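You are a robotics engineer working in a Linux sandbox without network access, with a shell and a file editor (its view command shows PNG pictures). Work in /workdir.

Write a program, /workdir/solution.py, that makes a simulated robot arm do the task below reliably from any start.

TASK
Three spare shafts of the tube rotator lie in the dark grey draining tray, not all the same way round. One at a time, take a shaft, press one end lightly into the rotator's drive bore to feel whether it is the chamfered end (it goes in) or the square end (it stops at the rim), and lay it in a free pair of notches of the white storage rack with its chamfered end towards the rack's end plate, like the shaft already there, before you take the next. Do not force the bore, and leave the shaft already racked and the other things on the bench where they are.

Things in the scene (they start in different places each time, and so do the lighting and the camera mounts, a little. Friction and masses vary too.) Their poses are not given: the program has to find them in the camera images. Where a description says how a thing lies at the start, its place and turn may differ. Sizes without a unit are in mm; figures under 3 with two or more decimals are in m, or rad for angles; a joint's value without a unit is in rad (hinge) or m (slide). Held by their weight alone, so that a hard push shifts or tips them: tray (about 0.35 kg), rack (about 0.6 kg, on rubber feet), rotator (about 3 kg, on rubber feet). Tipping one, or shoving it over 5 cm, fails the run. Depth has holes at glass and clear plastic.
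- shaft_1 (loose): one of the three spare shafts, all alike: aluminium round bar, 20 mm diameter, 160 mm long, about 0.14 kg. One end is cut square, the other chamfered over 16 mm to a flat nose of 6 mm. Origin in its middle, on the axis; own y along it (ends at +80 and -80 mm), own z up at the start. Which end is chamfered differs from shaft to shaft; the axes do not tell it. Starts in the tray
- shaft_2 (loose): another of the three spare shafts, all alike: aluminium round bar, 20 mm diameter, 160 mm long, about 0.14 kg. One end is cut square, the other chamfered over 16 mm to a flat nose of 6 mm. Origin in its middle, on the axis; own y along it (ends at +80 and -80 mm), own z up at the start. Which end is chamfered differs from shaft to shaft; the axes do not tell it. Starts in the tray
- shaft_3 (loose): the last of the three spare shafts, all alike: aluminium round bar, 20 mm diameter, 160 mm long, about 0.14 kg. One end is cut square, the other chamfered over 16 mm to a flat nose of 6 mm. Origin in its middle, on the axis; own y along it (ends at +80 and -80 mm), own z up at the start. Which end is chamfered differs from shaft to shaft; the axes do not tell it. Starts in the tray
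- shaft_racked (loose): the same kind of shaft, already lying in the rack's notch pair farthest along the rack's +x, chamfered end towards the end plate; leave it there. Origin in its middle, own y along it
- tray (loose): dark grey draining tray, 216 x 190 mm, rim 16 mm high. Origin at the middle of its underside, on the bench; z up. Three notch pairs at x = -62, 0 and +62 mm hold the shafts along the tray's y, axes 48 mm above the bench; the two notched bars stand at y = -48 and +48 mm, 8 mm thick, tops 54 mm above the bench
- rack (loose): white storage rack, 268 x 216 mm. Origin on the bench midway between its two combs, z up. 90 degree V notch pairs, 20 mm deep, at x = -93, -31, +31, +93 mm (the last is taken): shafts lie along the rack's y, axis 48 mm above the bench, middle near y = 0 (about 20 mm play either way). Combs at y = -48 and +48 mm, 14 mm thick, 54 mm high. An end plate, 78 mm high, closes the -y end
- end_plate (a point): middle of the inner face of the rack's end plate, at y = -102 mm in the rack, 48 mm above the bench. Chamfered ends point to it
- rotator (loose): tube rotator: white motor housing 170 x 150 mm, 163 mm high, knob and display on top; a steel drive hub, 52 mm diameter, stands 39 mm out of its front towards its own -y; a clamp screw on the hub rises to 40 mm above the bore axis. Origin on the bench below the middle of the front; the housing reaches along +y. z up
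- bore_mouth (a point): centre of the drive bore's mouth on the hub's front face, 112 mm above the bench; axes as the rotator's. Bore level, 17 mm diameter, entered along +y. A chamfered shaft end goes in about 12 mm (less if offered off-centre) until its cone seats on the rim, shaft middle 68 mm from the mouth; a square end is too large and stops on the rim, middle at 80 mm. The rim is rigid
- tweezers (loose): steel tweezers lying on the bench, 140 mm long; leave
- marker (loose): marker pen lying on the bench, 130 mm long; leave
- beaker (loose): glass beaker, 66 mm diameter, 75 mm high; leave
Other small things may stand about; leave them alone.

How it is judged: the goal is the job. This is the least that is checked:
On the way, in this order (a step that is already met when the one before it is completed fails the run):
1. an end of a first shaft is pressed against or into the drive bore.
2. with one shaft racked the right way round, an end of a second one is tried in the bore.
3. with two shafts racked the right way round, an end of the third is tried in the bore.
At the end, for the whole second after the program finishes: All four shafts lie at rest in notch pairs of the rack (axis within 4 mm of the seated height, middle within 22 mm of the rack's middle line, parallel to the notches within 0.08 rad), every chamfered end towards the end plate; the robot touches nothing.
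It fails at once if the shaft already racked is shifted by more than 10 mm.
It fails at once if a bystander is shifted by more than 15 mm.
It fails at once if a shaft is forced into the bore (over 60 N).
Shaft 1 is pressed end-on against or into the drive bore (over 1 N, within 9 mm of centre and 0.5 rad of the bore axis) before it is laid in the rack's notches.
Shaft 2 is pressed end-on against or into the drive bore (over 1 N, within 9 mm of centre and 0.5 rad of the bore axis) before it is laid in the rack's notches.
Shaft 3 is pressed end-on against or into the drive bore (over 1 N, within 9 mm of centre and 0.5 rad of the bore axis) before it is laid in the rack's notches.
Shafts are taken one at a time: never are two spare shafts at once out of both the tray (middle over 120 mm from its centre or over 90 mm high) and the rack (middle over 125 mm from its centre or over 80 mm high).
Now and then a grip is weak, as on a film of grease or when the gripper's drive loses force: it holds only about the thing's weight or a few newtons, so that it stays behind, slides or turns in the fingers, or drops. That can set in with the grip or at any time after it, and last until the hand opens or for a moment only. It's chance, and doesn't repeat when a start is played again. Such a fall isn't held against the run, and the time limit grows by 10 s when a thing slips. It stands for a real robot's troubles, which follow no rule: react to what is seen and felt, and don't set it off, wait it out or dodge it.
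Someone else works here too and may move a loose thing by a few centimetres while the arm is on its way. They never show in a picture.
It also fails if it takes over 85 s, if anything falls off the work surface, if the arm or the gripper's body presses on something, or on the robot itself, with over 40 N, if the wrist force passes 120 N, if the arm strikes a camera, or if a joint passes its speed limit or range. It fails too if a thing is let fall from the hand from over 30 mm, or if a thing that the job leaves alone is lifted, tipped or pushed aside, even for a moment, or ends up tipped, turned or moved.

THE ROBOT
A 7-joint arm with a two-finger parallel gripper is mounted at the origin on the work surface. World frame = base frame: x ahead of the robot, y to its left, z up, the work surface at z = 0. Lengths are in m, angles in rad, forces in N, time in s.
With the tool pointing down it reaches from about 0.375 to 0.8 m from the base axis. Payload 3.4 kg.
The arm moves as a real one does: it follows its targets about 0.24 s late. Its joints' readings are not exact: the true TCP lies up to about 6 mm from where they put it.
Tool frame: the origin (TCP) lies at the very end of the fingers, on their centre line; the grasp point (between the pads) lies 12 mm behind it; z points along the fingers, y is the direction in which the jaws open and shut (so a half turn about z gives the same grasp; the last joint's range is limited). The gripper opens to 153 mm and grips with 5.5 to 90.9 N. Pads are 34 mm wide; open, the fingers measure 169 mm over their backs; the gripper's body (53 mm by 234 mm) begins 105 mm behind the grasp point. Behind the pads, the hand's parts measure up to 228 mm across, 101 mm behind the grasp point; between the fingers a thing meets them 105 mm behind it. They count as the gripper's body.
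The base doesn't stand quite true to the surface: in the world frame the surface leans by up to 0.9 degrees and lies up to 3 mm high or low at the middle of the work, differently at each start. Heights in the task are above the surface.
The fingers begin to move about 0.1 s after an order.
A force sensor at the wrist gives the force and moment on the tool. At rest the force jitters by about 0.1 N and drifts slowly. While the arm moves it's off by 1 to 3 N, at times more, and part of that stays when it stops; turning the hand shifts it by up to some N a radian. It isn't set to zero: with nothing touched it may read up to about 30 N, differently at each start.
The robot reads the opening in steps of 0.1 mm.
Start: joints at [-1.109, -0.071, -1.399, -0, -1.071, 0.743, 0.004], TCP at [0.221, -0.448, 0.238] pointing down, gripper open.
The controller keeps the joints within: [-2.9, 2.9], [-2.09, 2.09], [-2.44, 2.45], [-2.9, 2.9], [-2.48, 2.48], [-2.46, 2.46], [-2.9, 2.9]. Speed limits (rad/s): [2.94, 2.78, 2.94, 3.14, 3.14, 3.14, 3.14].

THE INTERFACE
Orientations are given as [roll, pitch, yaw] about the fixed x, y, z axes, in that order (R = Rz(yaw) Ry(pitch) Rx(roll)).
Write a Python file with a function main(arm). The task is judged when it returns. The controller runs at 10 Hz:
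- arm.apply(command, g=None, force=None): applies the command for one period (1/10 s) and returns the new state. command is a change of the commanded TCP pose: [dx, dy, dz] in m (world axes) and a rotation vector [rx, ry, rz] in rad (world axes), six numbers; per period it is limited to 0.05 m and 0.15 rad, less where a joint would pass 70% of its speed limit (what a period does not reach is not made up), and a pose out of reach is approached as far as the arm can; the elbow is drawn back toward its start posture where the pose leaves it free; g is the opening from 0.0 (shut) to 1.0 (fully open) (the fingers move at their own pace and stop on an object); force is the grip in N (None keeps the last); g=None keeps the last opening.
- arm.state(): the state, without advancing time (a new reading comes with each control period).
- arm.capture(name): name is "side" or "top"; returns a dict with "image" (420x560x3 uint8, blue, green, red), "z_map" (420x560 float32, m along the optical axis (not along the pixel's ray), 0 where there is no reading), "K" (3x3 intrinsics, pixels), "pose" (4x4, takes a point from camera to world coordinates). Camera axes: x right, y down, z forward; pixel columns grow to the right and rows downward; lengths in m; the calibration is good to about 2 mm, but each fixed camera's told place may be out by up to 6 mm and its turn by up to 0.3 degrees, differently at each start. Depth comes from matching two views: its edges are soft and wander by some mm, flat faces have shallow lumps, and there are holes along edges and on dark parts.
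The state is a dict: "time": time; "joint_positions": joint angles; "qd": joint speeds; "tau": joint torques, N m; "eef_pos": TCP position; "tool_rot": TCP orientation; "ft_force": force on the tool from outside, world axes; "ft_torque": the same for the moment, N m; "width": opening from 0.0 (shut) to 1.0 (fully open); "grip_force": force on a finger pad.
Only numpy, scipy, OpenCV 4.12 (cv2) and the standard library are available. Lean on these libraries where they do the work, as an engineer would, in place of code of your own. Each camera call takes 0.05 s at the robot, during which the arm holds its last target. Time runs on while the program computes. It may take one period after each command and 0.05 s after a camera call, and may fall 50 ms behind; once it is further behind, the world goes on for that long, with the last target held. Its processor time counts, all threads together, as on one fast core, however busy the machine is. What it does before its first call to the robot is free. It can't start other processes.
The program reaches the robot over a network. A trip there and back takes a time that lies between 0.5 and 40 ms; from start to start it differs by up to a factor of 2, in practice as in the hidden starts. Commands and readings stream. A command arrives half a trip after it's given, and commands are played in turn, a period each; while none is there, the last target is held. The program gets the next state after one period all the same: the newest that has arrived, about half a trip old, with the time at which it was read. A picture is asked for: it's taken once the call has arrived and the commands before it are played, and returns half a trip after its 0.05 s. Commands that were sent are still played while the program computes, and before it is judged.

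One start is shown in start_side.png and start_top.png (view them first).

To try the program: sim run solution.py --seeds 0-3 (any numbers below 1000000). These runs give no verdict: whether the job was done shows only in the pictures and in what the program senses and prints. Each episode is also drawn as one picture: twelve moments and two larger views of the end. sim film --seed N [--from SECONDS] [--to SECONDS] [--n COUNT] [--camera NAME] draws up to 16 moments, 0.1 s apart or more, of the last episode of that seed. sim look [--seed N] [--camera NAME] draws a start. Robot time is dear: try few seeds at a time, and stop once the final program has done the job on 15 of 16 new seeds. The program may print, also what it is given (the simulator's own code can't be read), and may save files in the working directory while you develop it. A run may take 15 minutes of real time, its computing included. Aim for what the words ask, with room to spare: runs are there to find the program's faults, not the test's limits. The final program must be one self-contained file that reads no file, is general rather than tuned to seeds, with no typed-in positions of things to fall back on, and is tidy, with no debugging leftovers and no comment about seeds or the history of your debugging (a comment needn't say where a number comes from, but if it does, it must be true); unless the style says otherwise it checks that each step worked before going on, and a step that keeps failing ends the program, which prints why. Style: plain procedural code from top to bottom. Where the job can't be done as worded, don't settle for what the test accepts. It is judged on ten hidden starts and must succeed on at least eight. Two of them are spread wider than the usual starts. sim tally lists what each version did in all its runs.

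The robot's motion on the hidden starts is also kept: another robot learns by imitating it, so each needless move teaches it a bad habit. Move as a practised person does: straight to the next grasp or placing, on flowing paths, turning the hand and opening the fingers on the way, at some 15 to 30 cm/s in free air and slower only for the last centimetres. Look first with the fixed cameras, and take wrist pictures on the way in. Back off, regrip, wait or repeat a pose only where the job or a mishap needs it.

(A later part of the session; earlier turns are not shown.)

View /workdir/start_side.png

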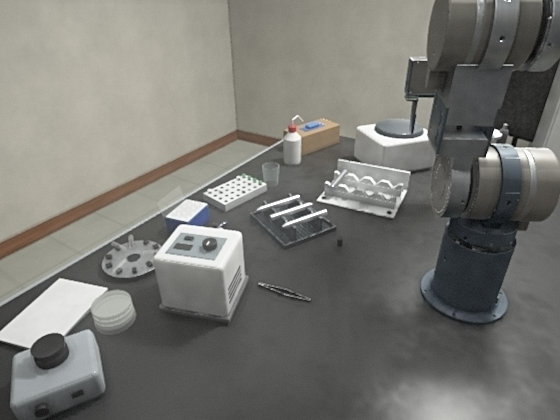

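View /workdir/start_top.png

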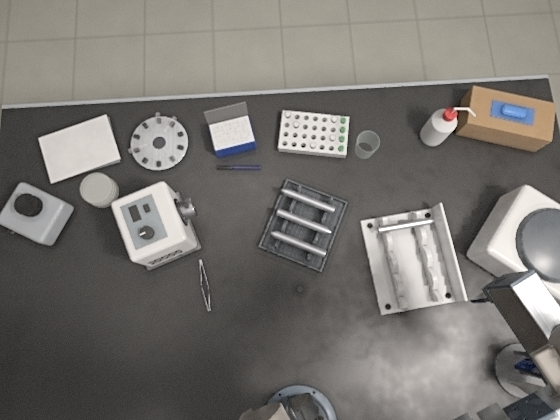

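```bash
cd /workdir && cp solution.py v12.py && sed -n 200,600p solution.py
```

```bash
cd /workdir && sed -n 600,990p solution.py; cat rec.py; cat drop.py; ls data | head -80
```

```text
    margin = np.int32(np.divide(reach, CELL)) + n
    corner = centre - margin * CELL
    index = np.rint((points[:, :2] - corner) / CELL).astype(int)
    inside = ((index >= 0) & (index <= 2 * margin)).all(axis=1)
    heights = np.full(2 * margin + 1, -1.0)
    np.maximum.at(heights, tuple(index[inside].T), points[inside, 2])
    signs = np.float32((heights > low) & (heights < high)) - ((heights > -1) & (heights <= low))

    fits = []
    for yaw in yaws:
        warp = cv2.getRotationMatrix2D((n, n), np.degrees(yaw), 1)
        turned = cv2.warpAffine(template, warp, template.shape)
        _, score, _, (j, i) = cv2.minMaxLoc(cv2.matchTemplate(signs, turned, cv2.TM_CCORR))
        fits.append((score, *(corner + (np.array([i, j]) + n) * CELL), yaw))
    return np.array(max(fits)[1:])


def surface_points(view, thing, pose, gap):
    """The points within a gap of the thing, were it at this pose."""
    low, high = thing["band"]
    points = points_near(view, pose, 0.2)
    points = points[(points[:, 2] > min(low, 0.04)) & (points[:, 2] < high)]
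    return points[np.abs(distance(thing, to_local(pose, points))) < gap]


def fit_panel(view, pose):
    """Refine the rotator's pose on the edges of the grey panel on its top."""
    along = np.linspace(-0.85, 0.85, 16)[:, None]
    sides = np.array([(1, 0, 0), (-1, 0, 0), (0, 1, 0), (0, -1, 0)])
    outline = np.vstack([PANEL_CENTRE + PANEL_HALF * (n + along * n[[1, 0, 2]]) for n in sides])
    normals = np.repeat(sides, len(along), axis=0)
    steps = np.arange(-0.009, 0.009, 0.00025)
    profiles = brightness(view, to_scene(pose, outline[:, None] + steps[:, None] * normals[:, None]))
    slopes = gaussian_filter1d(profiles, 4, axis=1, order=1)
    edges = to_scene(pose, outline + steps[slopes.argmax(axis=1), None] * normals)

    def residuals(p):
        return ((to_local(p, edges) - outline) * normals).sum(axis=1)

    fitted = robust_fit(residuals, pose, 0.0005)
    return fitted if np.mean(np.abs(residuals(fitted)) < 0.0015) > 0.7 else pose


def fit_screws(view, pose):
    """Refine the rack's pose on those black screws of its base that are in sight."""
    patch = np.dstack(np.meshgrid(*[np.arange(-22, 23) * 0.001] * 2, [0.0]))
    wanted, found = [], []
    for screw in SCREWS[~hidden(view, to_scene(pose, SCREWS))]:
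        points = to_scene(pose, screw + patch)
        grey = brightness(view, points)
        spots = (gaussian_filter(grey, 7) - gaussian_filter(grey, 3))[10:-10, 10:-10]
        if spots.max() > 0.2 * np.median(grey):
            wanted.append(screw)
            found.append(points[10:-10, 10:-10].reshape(-1, 3)[spots.argmax()])
    if len(found) < 2:
        return pose

    def residuals(p):
        return (to_local(p, found) - wanted).ravel()

    fitted = robust_fit(residuals, pose, 0.001)
    return fitted if np.abs(residuals(fitted)).max() < 0.003 else pose


def locate(view, thing):
    """A thing's pose near where it last was, or anywhere in reach at first; None if not seen."""
    if thing["pose"] is None:
        centre, reach, yaws = np.array([0.5, 0.0]), (0.25, 0.55), np.arange(-1.2, 1.21, 0.06)
    else:
        centre, reach = thing["pose"][:2], (0.07, 0.07)
        yaws = thing["pose"][2] + np.arange(-0.36, 0.37, 0.06)
    points = points_near(view, centre, max(reach) + 0.18)
    pose = match_outline(points[points[:, 2] < 0.2], thing, centre, reach, yaws)
    near = surface_points(view, thing, pose, 0.012)
    if len(near) < 200:
        return None
    near = near[::1 + len(near) // 800]
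    pose = robust_fit(lambda p: distance(thing, to_local(p, near)), pose)
    refine = thing["marks"].get(view["camera"])
    return (refine(view, pose) if refine else pose) - thing["bias"][view["camera"]]


def track(view, thing):
    """Update a thing's pose from a view; returns whether it has been moved.

    Without marks to go by, a side view counts only for a clear move, and any move is believed
    only if the new pose explains more of the points than the old.
    """
    old, new, camera = thing["pose"], locate(view, thing), view["camera"]
    if new is None:
        return False
    marked = camera in thing["marks"]
    moved = np.linalg.norm((new - old) * (1, 1, 0.1)) > (0.005 if marked else 0.010)
    if moved:
        before, after = (len(surface_points(view, thing, pose + thing["bias"][camera], 0.004))
                         for pose in (old, new))
        if after < (0.95 if marked else 1.15) * before:
            return False
        print(f"the {thing['name']} has been moved by {1000 * np.hypot(*(new - old)[:2]):.0f} mm")
    if moved or marked or camera == "top":
        thing["pose"] = new
    return moved


# ---------------------------------------------------------------- finding shafts and the hand

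def middle_along(points, shaft):
    """The y of the middle of the shaft that the points show on this axis; None if they show none."""
    local = relative_to(shaft, points)
    along = local[(np.abs(rod(local, half=np.inf)) < 0.005) & (np.abs(local[:, 1]) < HALF + 0.04)
                  & (local[:, 2] > -0.005), 1]
    if len(along) < 40:
        return None
    first, last = np.percentile(along, [2, 98])
    covered = np.histogram(along, 12, (first, last))[0] > 0
    return (first + last) / 2 if last - first > 0.12 and covered.sum() >= 9 else None


def fit_shaft(points, guess):
    """The pose of a shaft near a guess; None unless the points show most of its length."""
    near = points[rod(relative_to(guess, points), half=HALF + 0.02) < 0.010]
    pose = robust_fit(lambda p: rod(relative_to(p, near), half=np.inf), guess)
    pose[:3] += turn(*pose[3:])[:, 1] * relative_to(pose, guess[:3])[1]
    y = middle_along(points, pose)
    return None if y is None else pose + np.r_[turn(*pose[3:])[:, 1] * y, 0, 0]


def lying_in(view, thing, notch, least_y=-np.inf):
    """The y of the shaft seated in a notch pair, judged by points beyond least_y; None if there is none."""
    pose = thing["pose"] + thing["bias"][view["camera"]]
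    points = to_local(pose, points_near(view, to_scene(pose, (notch, 0, 0)), 0.13))
    points = points[(thing["shape"](points) > 0.002) & (points[:, 1] > least_y)]
    return middle_along(points, np.array([notch, 0, SEAT_Z, 0, 0]))


def coverage(strip, least=0.0):
    """How much of each pixel of a strip the shaft covers, judged by the brightest of its column."""
    return np.clip(2.5 * strip / np.maximum(strip.max(axis=0), least) - 0.6, 0.001, 1)


def end_width(strip):
    """The shaft's width near the strip's first column, as a share of its width past any chamfer."""
    tip, stem = slice(4, 9), slice(17, 28)
    widths = coverage(strip, np.median(strip[:, stem].max(axis=0))).sum(axis=0)
    return widths[tip].mean() / np.median(widths[stem])


def read_outline(view, shaft):
    """Refine a shaft's pose on its outline against a dark ground, and see which end tapers.

    Returns the pose and that end: +1 or -1 along its y, 0 if it is unclear.
    """
    xs, ys = np.arange(-16, 17) * 0.001, np.arange(-110, 111) * 0.001
    grid = np.dstack(np.meshgrid(xs, ys, [0.0], indexing="ij"))
    body, length = np.abs(ys) < 0.055, round(2000 * HALF)
    pose = shaft
    for _ in range(2):
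        points = grid @ turn(*pose[3:]).T + pose[:3]
        strip = brightness(view, points)
        ground = np.median(strip[[0, 1, -2, -1]][:, body])
        strip = np.maximum(strip[3:-3] - ground, 1e-3)
        crest = strip[6:-6].max(axis=0)
        if np.median(crest[body]) < 0.4 * ground or hidden(view, points[len(xs) // 2, 25:-25]).any():
            return shaft, 0
        cover = coverage(strip[:, body])
        slant, dx = np.polyfit(ys[body], xs[3:-3] @ cover / cover.sum(axis=0), 1)
        rise = gaussian_filter1d(np.minimum(crest, np.median(crest[body])), 2, order=1)
        first = np.argmax(rise[:-length] - rise[length:])
        dy = ys[first] + HALF
        pose = pose + np.r_[turn(*pose[3:]) @ (dx + slant * dy, dy, 0), -slant, 0]
    strip = strip[:, first:first + length + 1]
    taper = end_width(strip) - end_width(strip[:, ::-1])
    return pose, int(np.sign(taper)) if abs(taper) > 0.07 else 0


def hand_error(view, hand):
    """Where the gripper's body is seen, less where it would be with the hand at this pose."""
    axes = turn(*hand[3:])
    points = points_near(view, hand, 0.16)
    points = points[box(relative_to(hand, points), BODY_CENTRE, BODY_HALF) < 0.03]
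    camera = relative_to(hand, view["pose"][:3, 3])
    facing = np.r_[np.sign(camera[:2]), 1]
    camera, local = camera * facing, relative_to(hand, points) * facing
    steps = cv2.morphologyEx(view["depth"], cv2.MORPH_GRADIENT, np.ones((3, 3), np.uint8))
    x, y, z = local[map_coordinates(steps, project(view, points)[:2], order=0) < 0.025].T
    on_front = (np.abs(x) < 0.09) & (np.abs(z - BODY_CENTRE[2]) < 0.03)
    if on_front.sum() < 200 or camera[1] < 0.3 * camera[0]:
        return np.zeros(3)

    # The faces turned to the camera give one coordinate each.
    front = np.median(y[on_front])
    behind = (y < front - 0.012) & (y > front - 0.042)
    on_top = behind & (np.abs(np.abs(x) - 0.065) < 0.025) & (z > BODY_CENTRE[2] + 0.03)
    on_end = behind & (x > 0.09) & (np.abs(z - BODY_CENTRE[2]) < 0.03)
    dz = np.median(z[on_top]) - BODY_CENTRE[2] - BODY_HALF[2] if on_top.sum() > 20 else 0.0

    # The end face may be seen edge-on, so the middle of the outline counts for x as well.
    def onto_front(p):
        return camera[0] + (p[:, 0] - camera[0]) * (front - camera[1]) / (p[:, 1] - camera[1])

    local = local[(np.abs(local[:, 2] - BODY_CENTRE[2]) < 0.036) & (local[:, 1] > front - 0.055)]
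    across, row = onto_front(local), np.floor(local[:, 2] / 0.008)
    seen = np.median([across[row == r].min() + across[row == r].max() for r in np.unique(row)]) / 2
    corners = onto_front(np.array([(i, j) for i in (-1, 1) for j in (0, -2)]) * BODY_HALF[:2] + (0, front))
    dx = [seen - (corners.min() + corners.max()) / 2]
    if on_end.sum() > 40:
        dx.append(np.median(x[on_end]) - BODY_HALF[0])
    return axes @ (facing * (np.mean(dx), front - BODY_HALF[1], dz))


# ---------------------------------------------------------------- moving

def hand_axes(job, state):
    tool = Rotation.from_euler("xyz", state["tool_rot"]).as_matrix()
    return job["frames"]["top"][:3, :3] @ tool @ TOOL_DOWN


def hand_pose(job, state=None):
    """The measured hand pose."""
    state = state or job["state"]
    frame, axes = job["frames"]["top"], hand_axes(job, state)
    point = frame[:3, :3] @ state["eef_pos"] + frame[:3, 3] + job["offset"] + PAD_DEPTH * axes[:, 2]
    yaw = np.arctan2(axes[1, 0], axes[0, 0])
    yaw += 2 * np.pi * np.round((job["target"][3] - yaw) / (2 * np.pi))
    return np.r_[point, yaw, np.arcsin(axes[2, 1])]


def adopt_pose(job):
    """With the arm at rest, take its measured pose for the controller's target."""
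    job["target"], job["axes"] = hand_pose(job), hand_axes(job, job["state"])


def step(job, target=None, opening=None):
    """One control period towards a hand pose; the opening is in m."""
    old = job["target"]
    new = old if target is None else target
    old_axes, new_axes = job["axes"], turn(*new[3:])
    shift = new[:3] - old[:3] - PAD_DEPTH * (new_axes - old_axes)[:, 2]
    spin = Rotation.from_matrix(new_axes @ old_axes.T).as_rotvec()
    to_world = job["frames"]["top"][:3, :3].T
    job["state"] = job["arm"].apply(np.r_[to_world @ shift, to_world @ spin],
                                    None if opening is None else opening / STROKE, GRIP)
    job["target"], job["axes"], job["speed"] = new, new_axes, np.linalg.norm(shift) / PERIOD
    job["wrenches"] = job["wrenches"][-3:] + [np.array([job["state"]["ft_force"], job["state"]["ft_torque"]])]


def halt(job):
    """Draw the target back to where the lagging hand is."""
    behind = (hand_pose(job) - job["target"])[:3]
    behind *= min(1, 0.025 / (np.linalg.norm(behind) + 1e-9))
    step(job, job["target"] + np.r_[behind, 0, 0])
    job["speed"] = 0.0


def plan(job, corners, end_speed):
    """Hand poses, a period apart, on a smooth curve that cuts the corners and ends at the last."""
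    polygon = np.array([job["target"], *corners])
    degree = min(2, len(corners))
    knots = np.r_[[0] * degree, np.linspace(0, 1, len(polygon) - degree + 1), [1] * degree]
    path = BSpline(knots, polygon, degree)(np.linspace(0, 1, 120))
    moves = np.diff(path, axis=0)
    lengths = np.maximum(np.linalg.norm(moves[:, :3], axis=1),
                         np.linalg.norm(moves[:, 3:], axis=1) * SPEED / TURN_RATE) + 1e-7
    bends = np.linalg.norm(np.diff(moves[:, :3] / lengths[:, None], axis=0), axis=1) / lengths[1:]
    limits = np.minimum(SPEED, np.r_[job["speed"], np.sqrt(ACCELERATION / (bends + 1e-6)), end_speed])
    along = np.r_[0, np.cumsum(lengths)]
    speeds = np.sqrt((limits ** 2 + 2 * ACCELERATION * np.abs(along[:, None] - along)).min(axis=1))
    times = np.r_[0, np.cumsum(2 * lengths / (speeds[1:] + speeds[:-1]))]
    ticks = np.linspace(0, times[-1], int(np.ceil(times[-1] / PERIOD)) + 1)[1:]
    return np.array([np.interp(ticks, times, column) for column in path.T]).T


def gripping(job):
    return abs(job["state"]["width"] * STROKE - 2 * RADIUS) < 0.004


def grip_is_firm(job):
    return gripping(job) and job["state"]["grip_force"] > GRIP / 2


def check_grip(job, firm):
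    if job["held"] is not None and not gripping(job):
        raise Mishap("the shaft has left the fingers")
    if firm and not grip_is_firm(job):
        raise Mishap("the grip has gone weak")


def glide(job, corners, end_speed=0.0, opening=None, firm=False):
    """Move through free air, stopping at a bump or when the grip on a shaft fails.

    firm: a weakened grip counts as failed. A start from rest may still be shedding a contact force.
    """
    unloading = 5 if job["speed"] == 0 else 0
    for count, target in enumerate(plan(job, corners, end_speed)):
        step(job, target, opening)
        check_grip(job, firm)
        change = np.linalg.norm(job["wrenches"][-1] - job["wrenches"][0], axis=1)
        if count >= unloading and (change > (BUMP_FORCE, BUMP_MOMENT)).any():
            raise Mishap("the hand has met something")


def feel_forward(job, goal, axes, ahead, give, enough, limit, speed=NEAR_SPEED, firm=False):
    """Slow down towards a pose and creep on until stopped.

    The hand gives way to sideways forces, so that a cone or a V centres itself, until it is
    resisted head-on or is `enough` past the goal. `ahead` (the direction) and `give` (which
    axes yield) are in `axes`. Returns how far past the goal it stopped, None if not by `limit`.
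    """
    ahead = np.array(ahead)
    slack = goal - job["target"]
    slack[:3] -= axes @ ahead * (slack[:3] @ axes @ ahead)
    zero = np.mean(job["wrenches"][-2:], axis=0)
    stop = None
    for _ in range(60):
        # The level forces are taken from the moments, which are far steadier.
        force, moment = (job["wrenches"][-1] - zero) @ axes
        force[:2] = np.array([-moment[1], moment[0] - HALF * force[2]]) / SENSOR_HEIGHT
        resistance, sideways = -force @ ahead, np.linalg.norm(force * give)
        depth, aim = ((pose - goal)[:3] @ axes @ ahead for pose in (hand_pose(job), job["target"]))
        if depth < -0.012:
            # Still moving fast: the sensor's zero wanders, and only a firm stop is believed.
            stopped = resistance > 1.5 * PRESS
            zero = (zero + job["wrenches"][-1]) / 2
            sideways = 0.0
        else:
            head_on = depth > enough or sideways < 0.35 * resistance
            stopped = resistance > (PRESS if head_on else 4 * PRESS)
        if stopped:
            stop = depth
        if stopped or depth > limit:
            break
        advance = np.clip(-aim / 0.35, CREEP_SPEED, speed) * PERIOD
        if resistance > PRESS:
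            advance = min(advance, depth + 0.0025 - aim)
        yielding = GIVE * force * give * max(0, 1 - 1 / (sideways + 1e-9))
        slack /= 2
        step(job, job["target"] + slack + np.r_[axes @ (advance * ahead + yielding), 0, 0])
        if firm:
            check_grip(job, firm)
        elif job["held"] is not None and not gripping(job):
            break
    halt(job)
    return stop


def hand_yaw(job, shaft, period=np.pi):
    """Of the yaws a period apart, the nearest to the present one that the wrist can reach there."""
    options = shaft[3] + period * np.arange(-3, 4)
    excess = np.abs(np.arctan2(shaft[1], shaft[0]) + np.pi / 2 - options) - WRIST_RANGE
    return options[np.argmin(100 * np.maximum(excess, 0) + np.abs(options - job["target"][3]))]


def hand_for(job, shaft, period=np.pi):
    """The hand pose that brings the held shaft to a level pose."""
    along, up, pitch = job["held"]
    yaw = hand_yaw(job, shaft, period)
    return np.r_[shaft[:3] - turn(yaw, -pitch) @ (0, along, up), yaw, -pitch]


def swing(start, end, z):
    """A corner between two poses that keeps the path out from the base and what stands near it."""
    middle = (start + end) / 2
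    middle[:2] *= max(1, SWING_RADIUS / np.hypot(*middle[:2]))
    return at_height(middle, z)


# ---------------------------------------------------------------- keeping track

def look(job, camera):
    shot = job["arm"].capture(camera)
    job["state"] = job["arm"].state()
    return make_view(camera, shot, job["frames"][camera])


def look_at_hand(job):
    """A side view and the hand's pose in it; corrects the joints' reading by what is seen."""
    before = job["state"]
    view = look(job, "side")
    share = 1 - EXPOSURE / max(job["state"]["time"] - before["time"], EXPOSURE)
    hand = hand_pose(job, before) * (1 - share) + hand_pose(job) * share
    error = np.r_[hand_error(view, hand) * (0.5 if job["offset"].any() else 1.0), 0, 0]
    job["offset"] = job["offset"] + error[:3]
    job["target"] = job["target"] + error
    return view, hand + error


def read_tray(job, view):
    """Find the tray and the shafts seated in it in a top view."""
    tray = job["tray"]
    track(view, tray)
    readings = {}
    for notch in TRAY_NOTCHES:
        y = lying_in(view, tray, notch)
        if y is not None:
            readings[notch] = read_outline(view, seat_of(tray, notch, y))
    if readings:
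        tray["pose"][2] = np.mean([shaft[3] for shaft, _ in readings.values()])
    tray["shafts"] = {x: to_local(tray["pose"], shaft[:3])[1] for x, (shaft, _) in readings.items()}
    job["tapers"] = {x: end for x, (_, end) in readings.items()}
```

```text

def unexplained(job, view):
    """The raised points of a top view that belong to neither tray, rack, rotator nor seated shafts."""
    points = view["points"]
    points = points[(points[:, 2] > 0.011) & (points[:, 2] < 0.2)]
    for name, gap in (("rotator", 0.015), ("tray", 0.006), ("rack", 0.007)):
        local = to_local(job[name]["pose"], points)
        floor = (np.abs(local[:, :2]) < job[name]["extent"]).all(axis=1) & (local[:, 2] < 0.018)
        points = points[(distance(job[name], local) > gap) & ~(floor & (name != "rotator"))]
    return points


def find_stray(job, view):
    """The pose and tapering end of a shaft that lies where nothing lay at the start."""
    points = unexplained(job, view)
    points = points[job["bystanders"].query(points, distance_upper_bound=0.008)[0] > 0.008]
    points = points[points[:, 2] < 0.12]
    outline = new_thing("shaft", lambda p: rod(p * (1, 1, 0), radius=0.006),
                        band=(0.0, 0.2), extent=(0.025, 0.09), marks={}, shafts={})
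    for _ in range(3):
        rough = match_outline(points, outline, np.array([0.5, 0.0]), (0.35, 0.55), np.arange(0, np.pi, 0.08))
        local = to_local(rough, points)
        inside = (np.abs(local[:, :2]) < (0.012, HALF)).all(axis=1)
        if inside.sum() < 130:
            break
        slope, top = theilslopes(local[inside, 2], local[inside, 1], method="joint")[:2]
        shaft = fit_shaft(points, np.r_[rough[:2], top - 0.007, rough[2], np.arctan(slope)])
        if shaft is not None:
            if shaft[2] < RADIUS + 0.003 and abs(shaft[4]) < 0.06:
                shaft[[2, 4]] = RADIUS, 0.0
            on_white = (np.abs(to_local(job["rack"]["pose"], shaft[:3])[:2]) < job["rack"]["extent"]).all()
            return (shaft, 0) if on_white else read_outline(view, shaft)
        points = points[~inside]
    raise Mishap("a shaft is nowhere to be seen")


def start_job(arm):
    """Level both cameras with the bench, find the things, and tie the side camera to the top one."""
    shots = {camera: arm.capture(camera) for camera in ("top", "side")}
    frames = {camera: bench_frame(make_view(camera, shot, np.eye(4))) for camera, shot in shots.items()}
    rotator = new_thing("rotator", rotator_shape, (0.11, 0.175), (0.11, 0.17),
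                        {"top": fit_panel, "side": fit_panel}, {})
    tray = new_thing("tray", tray_shape, (0.03, 0.075), (0.115, 0.1), {}, dict.fromkeys(TRAY_NOTCHES, 0.0))
    rack = new_thing("rack", rack_shape, (0.03, 0.09), (0.145, 0.125), {"top": fit_screws},
                     {TAKEN_NOTCH: 0.0})
    job = {
        "arm": arm, "state": arm.state(), "wrenches": [], "frames": frames,
        "rotator": rotator, "tray": tray, "rack": rack,
        "target": np.zeros(5), "axes": np.eye(3), "speed": 0.0,  # as last commanded
        "offset": np.zeros(3),  # the hand's place as seen less its place by the joints
        "trim": 0.0,            # how far along the rack's x its notches were felt to be from where seen
        "tapers": {},           # tray notch -> the end at which its shaft is seen to taper
        "held": None,           # the held shaft's y, z and pitch in the hand
        "source": None,         # its notch and y in the tray, as long as it would go back just so
        "seen": 0, "felt": 0,   # its chamfered end along the hand's y, 0 if not known
        "doubted": False,       # whether those two have already disagreed about it
        "unsure": None,         # a notch of the rack whose shaft may not be seated
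        "tried": [],            # where grasps on a dropped shaft have failed
        "stray": None,          # a dropped shaft's pose and tapering end, and the points around it
    }
    adopt_pose(job)
    job["lookout"] = job["target"]

    top = make_view("top", shots["top"], frames["top"])
    for thing in (rotator, tray, rack):
        thing["pose"] = locate(top, thing)
        if thing["pose"] is None:
            raise Mishap(f"the {thing['name']} is nowhere to be seen")
    read_tray(job, top)
    job["bystanders"] = cKDTree(unexplained(job, top))

    from_side = locate(make_view("side", shots["side"], frames["side"]), rotator)
    if from_side is None:
        raise Mishap("the side camera does not see the rotator")
    frames["side"][:2, 3] += (rotator["pose"] - from_side)[:2]
    side = make_view("side", shots["side"], frames["side"])
    for thing in (rotator, tray, rack):
        pose = locate(side, thing)
        if pose is not None and np.hypot(*(pose - thing["pose"])[:2]) < 0.015:
            thing["bias"]["side"] = pose - thing["pose"]
    return job


def free_notches(job):
    return [x for x in FREE_NOTCHES if x not in job["rack"]["shafts"]]


def survey(job):
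    """Move out of the top camera's way and take stock of where every shaft is."""
    start, lookout = job["target"], job["lookout"]
    glide(job, [at_height(start, CLEAR_Z), swing(start, lookout, CLEAR_Z), lookout])
    for _ in range(4):
        step(job)
    if np.linalg.norm((hand_pose(job) - lookout)[:3]) > 0.006:  # part of some command was not played
        step(job)
        step(job)
        adopt_pose(job)
    view, rack = look(job, "top"), job["rack"]
    track(view, job["rotator"])
    track(view, rack)
    read_tray(job, view)
    if job["unsure"] is not None:
        y = lying_in(view, rack, job["unsure"], CLEAR_OF_PLATE)
        if y is None or y > 0.020:
            del rack["shafts"][job["unsure"]]
    job["unsure"] = job["stray"] = None
    if len(job["tray"]["shafts"]) < len(free_notches(job)):
        job["stray"] = (*find_stray(job, view), view["points"])


# ---------------------------------------------------------------- the steps

def grasp_on(job, shaft):
    yaw = hand_yaw(job, shaft)
    return np.r_[shaft[:3], yaw, shaft[4] * np.cos(yaw - shaft[3])]


def roomiest_grasp(job, shaft, points):
    """The grasp and opening on a stray shaft that leave the fingers and the body the most room."""
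    # The tray's rim is too thin to show well in the depth map.
    run = np.linspace(-1, 1, 200)
    rim = np.vstack([np.c_[x, y, np.ones(len(run))] for side in (-1, 1)
                     for x, y in ((run, np.full(len(run), side)), (np.full(len(run), side), run))])
    points = points[(np.abs(points[:, :2] - shaft[:2]) < 0.2).all(axis=1)]
    points = points[(rod(relative_to(shaft, points)) > 0.005) & (points[:, 2] > shaft[2] - 0.001)]
    points = np.vstack([points, to_scene(job["tray"]["pose"], rim * TRAY_RIM)])
    middle = grasp_on(job, shaft)
    options = []
    for along in (0, -0.01, 0.01, -0.02, 0.02, -0.053, 0.053, -0.063, 0.063):
        grasp = middle + np.r_[turn(*middle[3:]) @ (0, along, 0.005), 0, 0]
        local = relative_to(grasp, points)
        cost = np.sum(box(local, BODY_CENTRE, BODY_HALF) < 0.008) + 300 * abs(along)
        cost += 30 * sum(np.linalg.norm(grasp[:3] - tried) < 0.012 for tried in job["tried"])
        for opening in (OPENING, 0.042, 0.034):
            swept = box(local, (0, 0, 0.06 - PAD_DEPTH), (opening / 2 + 0.011, PAD_HALF + 0.003, 0.06))
            options.append((cost + np.sum(swept < 0) + 300 * (OPENING - opening), grasp, opening))
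    return min(options, key=lambda option: option[0])[1:]


def close_on(job, shaft, end):
    """Grip the shaft that lies between the fingers, and note how it sits in the hand."""
    step(job)
    step(job, opening=0.0)
    step(job)
    view, hand = look_at_hand(job)
    step(job)
    track(view, job["rotator"])
    if not gripping(job):
        step(job)
    if not gripping(job):
        raise Mishap("the fingers did not close on the shaft")
    sense = round(np.cos(hand[3] - shaft[3]))
    job["held"] = np.r_[relative_to(hand, shaft[:3])[1:], sense * shaft[4] - hand[4]]
    job["seen"], job["felt"], job["speed"] = sense * end, 0, 0.0


def take_from_tray(job):
    tray, start = job["tray"], job["target"]
    notch = min(tray["shafts"])
    y = tray["shafts"][notch]

    def grasp():
        return grasp_on(job, seat_of(tray, notch, np.clip(y, -BETWEEN_BARS, BETWEEN_BARS)))

    if np.hypot(*(grasp() - start)[:2]) > 0.008:
        corners = [at_height(start, CARRY_Z + 0.02)] if start[2] < CARRY_Z else []
        glide(job, corners + [at_height(grasp(), CARRY_Z + 0.02), grasp() + HOVER * UP], NEAR_SPEED, OPENING)
        if track(look_at_hand(job)[0], tray):
            glide(job, [grasp() + HOVER * UP])
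        glide(job, [grasp() + 0.7 * HOVER * UP, grasp()])
    else:
        glide(job, [grasp()])
    close_on(job, seat_of(tray, notch, y), job["tapers"][notch])
    job["source"] = notch, tray["shafts"].pop(notch)


def held_by_end(job):
    return abs(job["held"][0]) > 0.03


def take_stray(job):
    (shaft, end, points), job["stray"] = job["stray"], None
    grasp, opening = roomiest_grasp(job, shaft, points)
    job["tried"].append(grasp[:3])
    glide(job, [swing(job["target"], grasp, CLEAR_Z), at_height(grasp, CLEAR_Z), grasp + 1.3 * HOVER * UP],
          WARY_SPEED, opening)
    look_at_hand(job)
    stop = feel_forward(job, grasp, np.eye(3), ahead=(0, 0, -1), give=(0, 0, 0),
                        enough=-np.inf, limit=-0.001, speed=WARY_SPEED)
    if stop is not None and stop < -0.005:
        raise Mishap("the fingers do not get down to the shaft")
    close_on(job, shaft, end)
    job["tried"] = []
    if held_by_end(job):
        print("the shaft could only be had by its end: laying it in the tray for a fresh grip")
        recover(job)


def offer(job, gap, aside=(0.0, 0.0)):
    """The hand pose that holds the shaft on the bore's axis with its end a gap from the mouth."""
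    pose = job["rotator"]["pose"]
    return hand_for(job, np.r_[to_scene(pose, MOUTH + (aside[0], -HALF - gap, aside[1])), pose[2], 0])


def drawn_back(job, gap):
    """The hand's pose, drawn straight back until the shaft is at least a gap before the mouth."""
    pose = job["rotator"]["pose"]
    overlap = max(0, to_local(pose, job["target"][:3])[1] + HALF + gap - MOUTH[1])
    return job["target"] - np.r_[overlap * turn(pose[2])[:, 1], 0, 0]


def way_out(job, gap):
    """Corners that bring the held shaft to carrying height, at least a gap before the mouth."""
    start, back = job["target"], drawn_back(job, gap)
    if start[2] > MOUTH[2] - 0.02:
        return [back]
    corners = [start + 0.035 * UP, back + 0.04 * UP] if np.any(back != start) else []
    return corners + [at_height(back, CARRY_Z)]


def carry_to_bore(job):
    glide(job, way_out(job, LEAD_IN) + [offer(job, LEAD_IN + 0.03), offer(job, LEAD_IN)], firm=True)
    step(job)
    if track(look_at_hand(job)[0], job["rotator"]):
        glide(job, [drawn_back(job, LEAD_IN), offer(job, LEAD_IN)], firm=True)


def press_to_bore(job, aside=(0.0, 0.0)):
    """Press the shaft's end lightly to the bore; returns how deep it went."""
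    rotator = job["rotator"]
    job["source"] = None
    for _ in range(3):
        depth = feel_forward(job, offer(job, 0.0, aside), turn(rotator["pose"][2]), ahead=(0, 1, 0),
                             give=(1, 0, 1), enough=0.75 * CONE_DEPTH, limit=CONE_DEPTH + 0.007, firm=True)
        if track(look(job, "side"), rotator):
            glide(job, [drawn_back(job, LEAD_IN), offer(job, LEAD_IN)], firm=True)
        elif depth is None or depth < -0.009:
            raise Mishap("the shaft did not stop where the rim or the cone's seat should be")
        else:
            return depth
    raise Mishap("the rotator does not stay in its place")


def try_in_bore(job):
    """Feel which end is chamfered. An end that stops though it may taper is offered again, aside."""
    carry_to_bore(job)
    front = round(np.cos(job["target"][3] - job["rotator"]["pose"][2]))
    # The outline decides only a depth that is close to half-way between rim and seat.
    threshold = CONE_DEPTH / 2 - 0.0015 * front * job["seen"]
    went_in = press_to_bore(job) > threshold
    for aside in ((0.005, 0), (0, -0.005), (-0.005, 0), (0, 0.005)):
        if went_in or job["seen"] == -front:
            break
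        glide(job, [drawn_back(job, 0.012), offer(job, 0.012, aside)], firm=True)
        step(job)
        step(job)
        went_in = press_to_bore(job, aside) > threshold
    felt = front if went_in else -front
    if felt == -job["seen"] and not job["doubted"]:
        job["doubted"] = True
        raise Mishap("what is felt disagrees with what was seen")
    print("chamfered end: it goes in" if went_in else "square end: it stops at the rim")
    job["felt"] = felt
    track(look(job, "top"), job["rack"])


def lower_into(job, thing, seat, too_high):
    """Bring the held shaft over a notch pair, lower it until it is borne, and open the fingers.

    seat() gives the hand's pose there. Returns whether the shaft was felt to seat.
    """
    start, over = job["target"], at_height(seat(), CARRY_Z + 0.01)
    if np.hypot(*(over - start)[:2]) > 0.008:
        corners = way_out(job, 0.05)
        if np.hypot(*(over - corners[-1])[:2]) > 0.15:
            corners.append(swing(corners[-1], over, over[2]))
        glide(job, corners + [over, seat() + HOVER * UP], NEAR_SPEED)
        if track(look(job, "side"), thing):
            glide(job, [seat() + HOVER * UP])
    goal = seat()
    depth = feel_forward(job, goal, turn(goal[3]), ahead=(0, 0, -1), give=(1, 0, 0),
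                         enough=-0.0025, limit=0.005)
    if depth is not None and depth < -too_high:
        glide(job, [at_height(job["target"], CARRY_Z)])
        track(look(job, "side"), thing)
        raise Mishap(f"the shaft does not go down into the {thing['name']}")
    job["held"] = None
    step(job, opening=OPENING)
    return depth is not None and depth > -0.006


def lay_in_rack(job):
    rack, notch = job["rack"], free_notches(job)[0]

    def seat():
        shaft = seat_of(rack, notch + job["trim"])
        shaft[3] += np.pi * (job["felt"] > 0)
        return hand_for(job, shaft, 2 * np.pi)

    seated = lower_into(job, rack, seat, 0.015)
    rack["shafts"][notch], job["doubted"] = 0.0, False
    if seated:
        job["trim"] = to_local(rack["pose"], hand_pose(job)[:3])[0] - notch
    if free_notches(job):
        read_tray(job, look(job, "top"))
        step(job)
    else:
        step(job)
        step(job)
        glide(job, [at_height(job["target"], CARRY_Z + 0.02)])
        seated = seated and lying_in(look(job, "side"), rack, notch, CLEAR_OF_PLATE) is not None
    if not seated:
        job["unsure"] = notch
        raise Mishap("the shaft may not be seated in the rack")


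def put_back(job):
    """Lay the held shaft in the tray to grip it afresh; returns whether it is known to be seated."""
    tray = job["tray"]
    notch, y = job["source"] or (min(set(TRAY_NOTCHES) - set(tray["shafts"])), 0.0)

    def seat():
        hand = hand_for(job, seat_of(tray, notch, y))
        if held_by_end(job):
            hand_y = to_local(tray["pose"], hand[:3])[1]
            hand[:3] += turn(tray["pose"][2])[:, 1] * (np.sign(hand_y) * BEYOND_BARS - hand_y)
        return hand

    still_there = np.linalg.norm((hand_pose(job) - seat())[:3]) < 0.003
    return still_there or lower_into(job, tray, seat, 0.025)


def recover(job):
    """After a mishap, get back to knowing where every shaft is."""
    halt(job)
    tray, source = job["tray"], job["source"]
    holding = job["held"] is not None and gripping(job)
    if holding and job["felt"]:
        return
    in_place = holding and put_back(job)
    job["held"] = job["source"] = None
    step(job, opening=OPENING)
    step(job)
    if source and not holding and np.linalg.norm((job["target"] - seat_of(tray, *source))[:3]) < 0.04:
        in_place = lying_in(look(job, "side"), tray, source[0]) is not None
    if source and in_place:
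        tray["shafts"][source[0]] = source[1]
    else:
        survey(job)


def rack_next_shaft(job):
    if job["stray"] is not None:
        take_stray(job)
    if job["held"] is None:
        if len(job["tray"]["shafts"]) < len(free_notches(job)):
            raise Mishap("a shaft is missing from the tray")
        take_from_tray(job)
    if not job["felt"]:
        try_in_bore(job)
    lay_in_rack(job)


def main(arm):
    try:
        job = start_job(arm)
    except Mishap as mishap:
        print(f"giving up: {mishap}")
        return
    mishaps, in_order = 0, True
    while free_notches(job) or not in_order:
        try:
            if in_order:
                rack_next_shaft(job)
                mishaps = 0
            else:
                recover(job)
                in_order = True
        except Mishap as mishap:
            mishaps, in_order = mishaps + 1, False
            print(f"{job['state']['time']:.1f} s: {mishap}")
            if mishaps > MAX_MISHAPS:
                halt(job)
                print("giving up: this step keeps failing")
                return
    print("all three shafts are racked")
# development harness: runs solution.py and records everything it was given
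import sys,pickle,time,traceback
sys.path.insert(0,"/workdir")
import numpy as np
import solution
np.set_printoptions(suppress=True,precision=1,linewidth=200)
class Rec:
    def __init__(s,a): s.a=a;s.log=[]
    def state(s): return s.a.state()
    def apply(s,c,g=None,force=None):
        r=s.a.apply(c,g,force);s.log.append(("a",np.array(c),g,r));return r
    def capture(s,n):
        r=s.a.capture(n);s.log.append(("c",n,r,s.a.state()));return r
J={}
sj=solution.start_job
def start(a):
    j=sj(a);J["j"]=j;return j
solution.start_job=start
ff=solution.feel_forward
def feel(job,goal,axes,ahead,*a,**k):
    d=ff(job,goal,axes,ahead,*a,**k)
    print("   ","bore" if ahead[1] else "down","None" if d is None else "%.1f"%(d*1000),(solution.hand_pose(job)-goal)[:3]@axes*1000,"seen",job["seen"],"t %.1f"%job["state"]["time"]);return d
solution.feel_forward=feel
def main(arm,R=Rec):
    r=R(arm)
    try: solution.main(r)
    except Exception: print(traceback.format_exc())
    tr=J["j"].get("trace",[])
    for i,t in enumerate(tr):
        if isinstance(t[0],str) and t[0]!="offset": print("  ",t[0],"None" if t[1] is None else "%.1f"%(t[1]*1000),*tr[i-1])
    0 and print("  offsets",*[t[1]*1000 for t in tr if isinstance(t[0],str) and t[0]=="offset"])
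    f="data/r_%d.pkl"%(time.time_ns()//1000%10**10);[pickle.dump(r.log[i:i+150],open(f+".%d"%(i//150),"wb")) for i in range(0,len(r.log),150)];print(f)
# development harness: lets the first shaft go at a random moment of its carry, to exercise recovery
import sys,os;sys.path.insert(0,"/workdir")
import rec,numpy as np,time
LO,HI=map(float,open("/workdir/droprange").read().split())
class D(rec.Rec):
    n=0;at=LO+(HI-LO)*np.random.default_rng(time.time_ns()).random()
    def apply(s,c,g=None,force=None):
        st=s.a.state()
        if s.n==0 and st["time"]>s.at and st["grip_force"]>30:
            s.n=1;print("DROP at %.1f"%st["time"],st["eef_pos"]*1000);g=0.2
        elif s.n in(1,2): s.n+=1;g=g if g is not None else (0.2 if s.n==2 else 0.0)
        return super().apply(c,g,force)
def main(arm): rec.main(arm,D)
e1.pkl
h_3857910347.pkl
h_3858059632.pkl
s0.pkl
s1.pkl
s10.pkl
s11.pkl
s12.pkl
s13.pkl
s14.pkl
s15.pkl
s16.pkl
s2.pkl
s3.pkl
s4.pkl
s5.pkl
s6.pkl
s7.pkl
s8.pkl
s9.pkl
t_4763357442.pkl
t_4771788021.pkl
t_4784369035.pkl
t_4786730760.pkl
t_4823577045.pkl
t_4841552990.pkl
t_4843043002.pkl
t_4844493364.pkl
```

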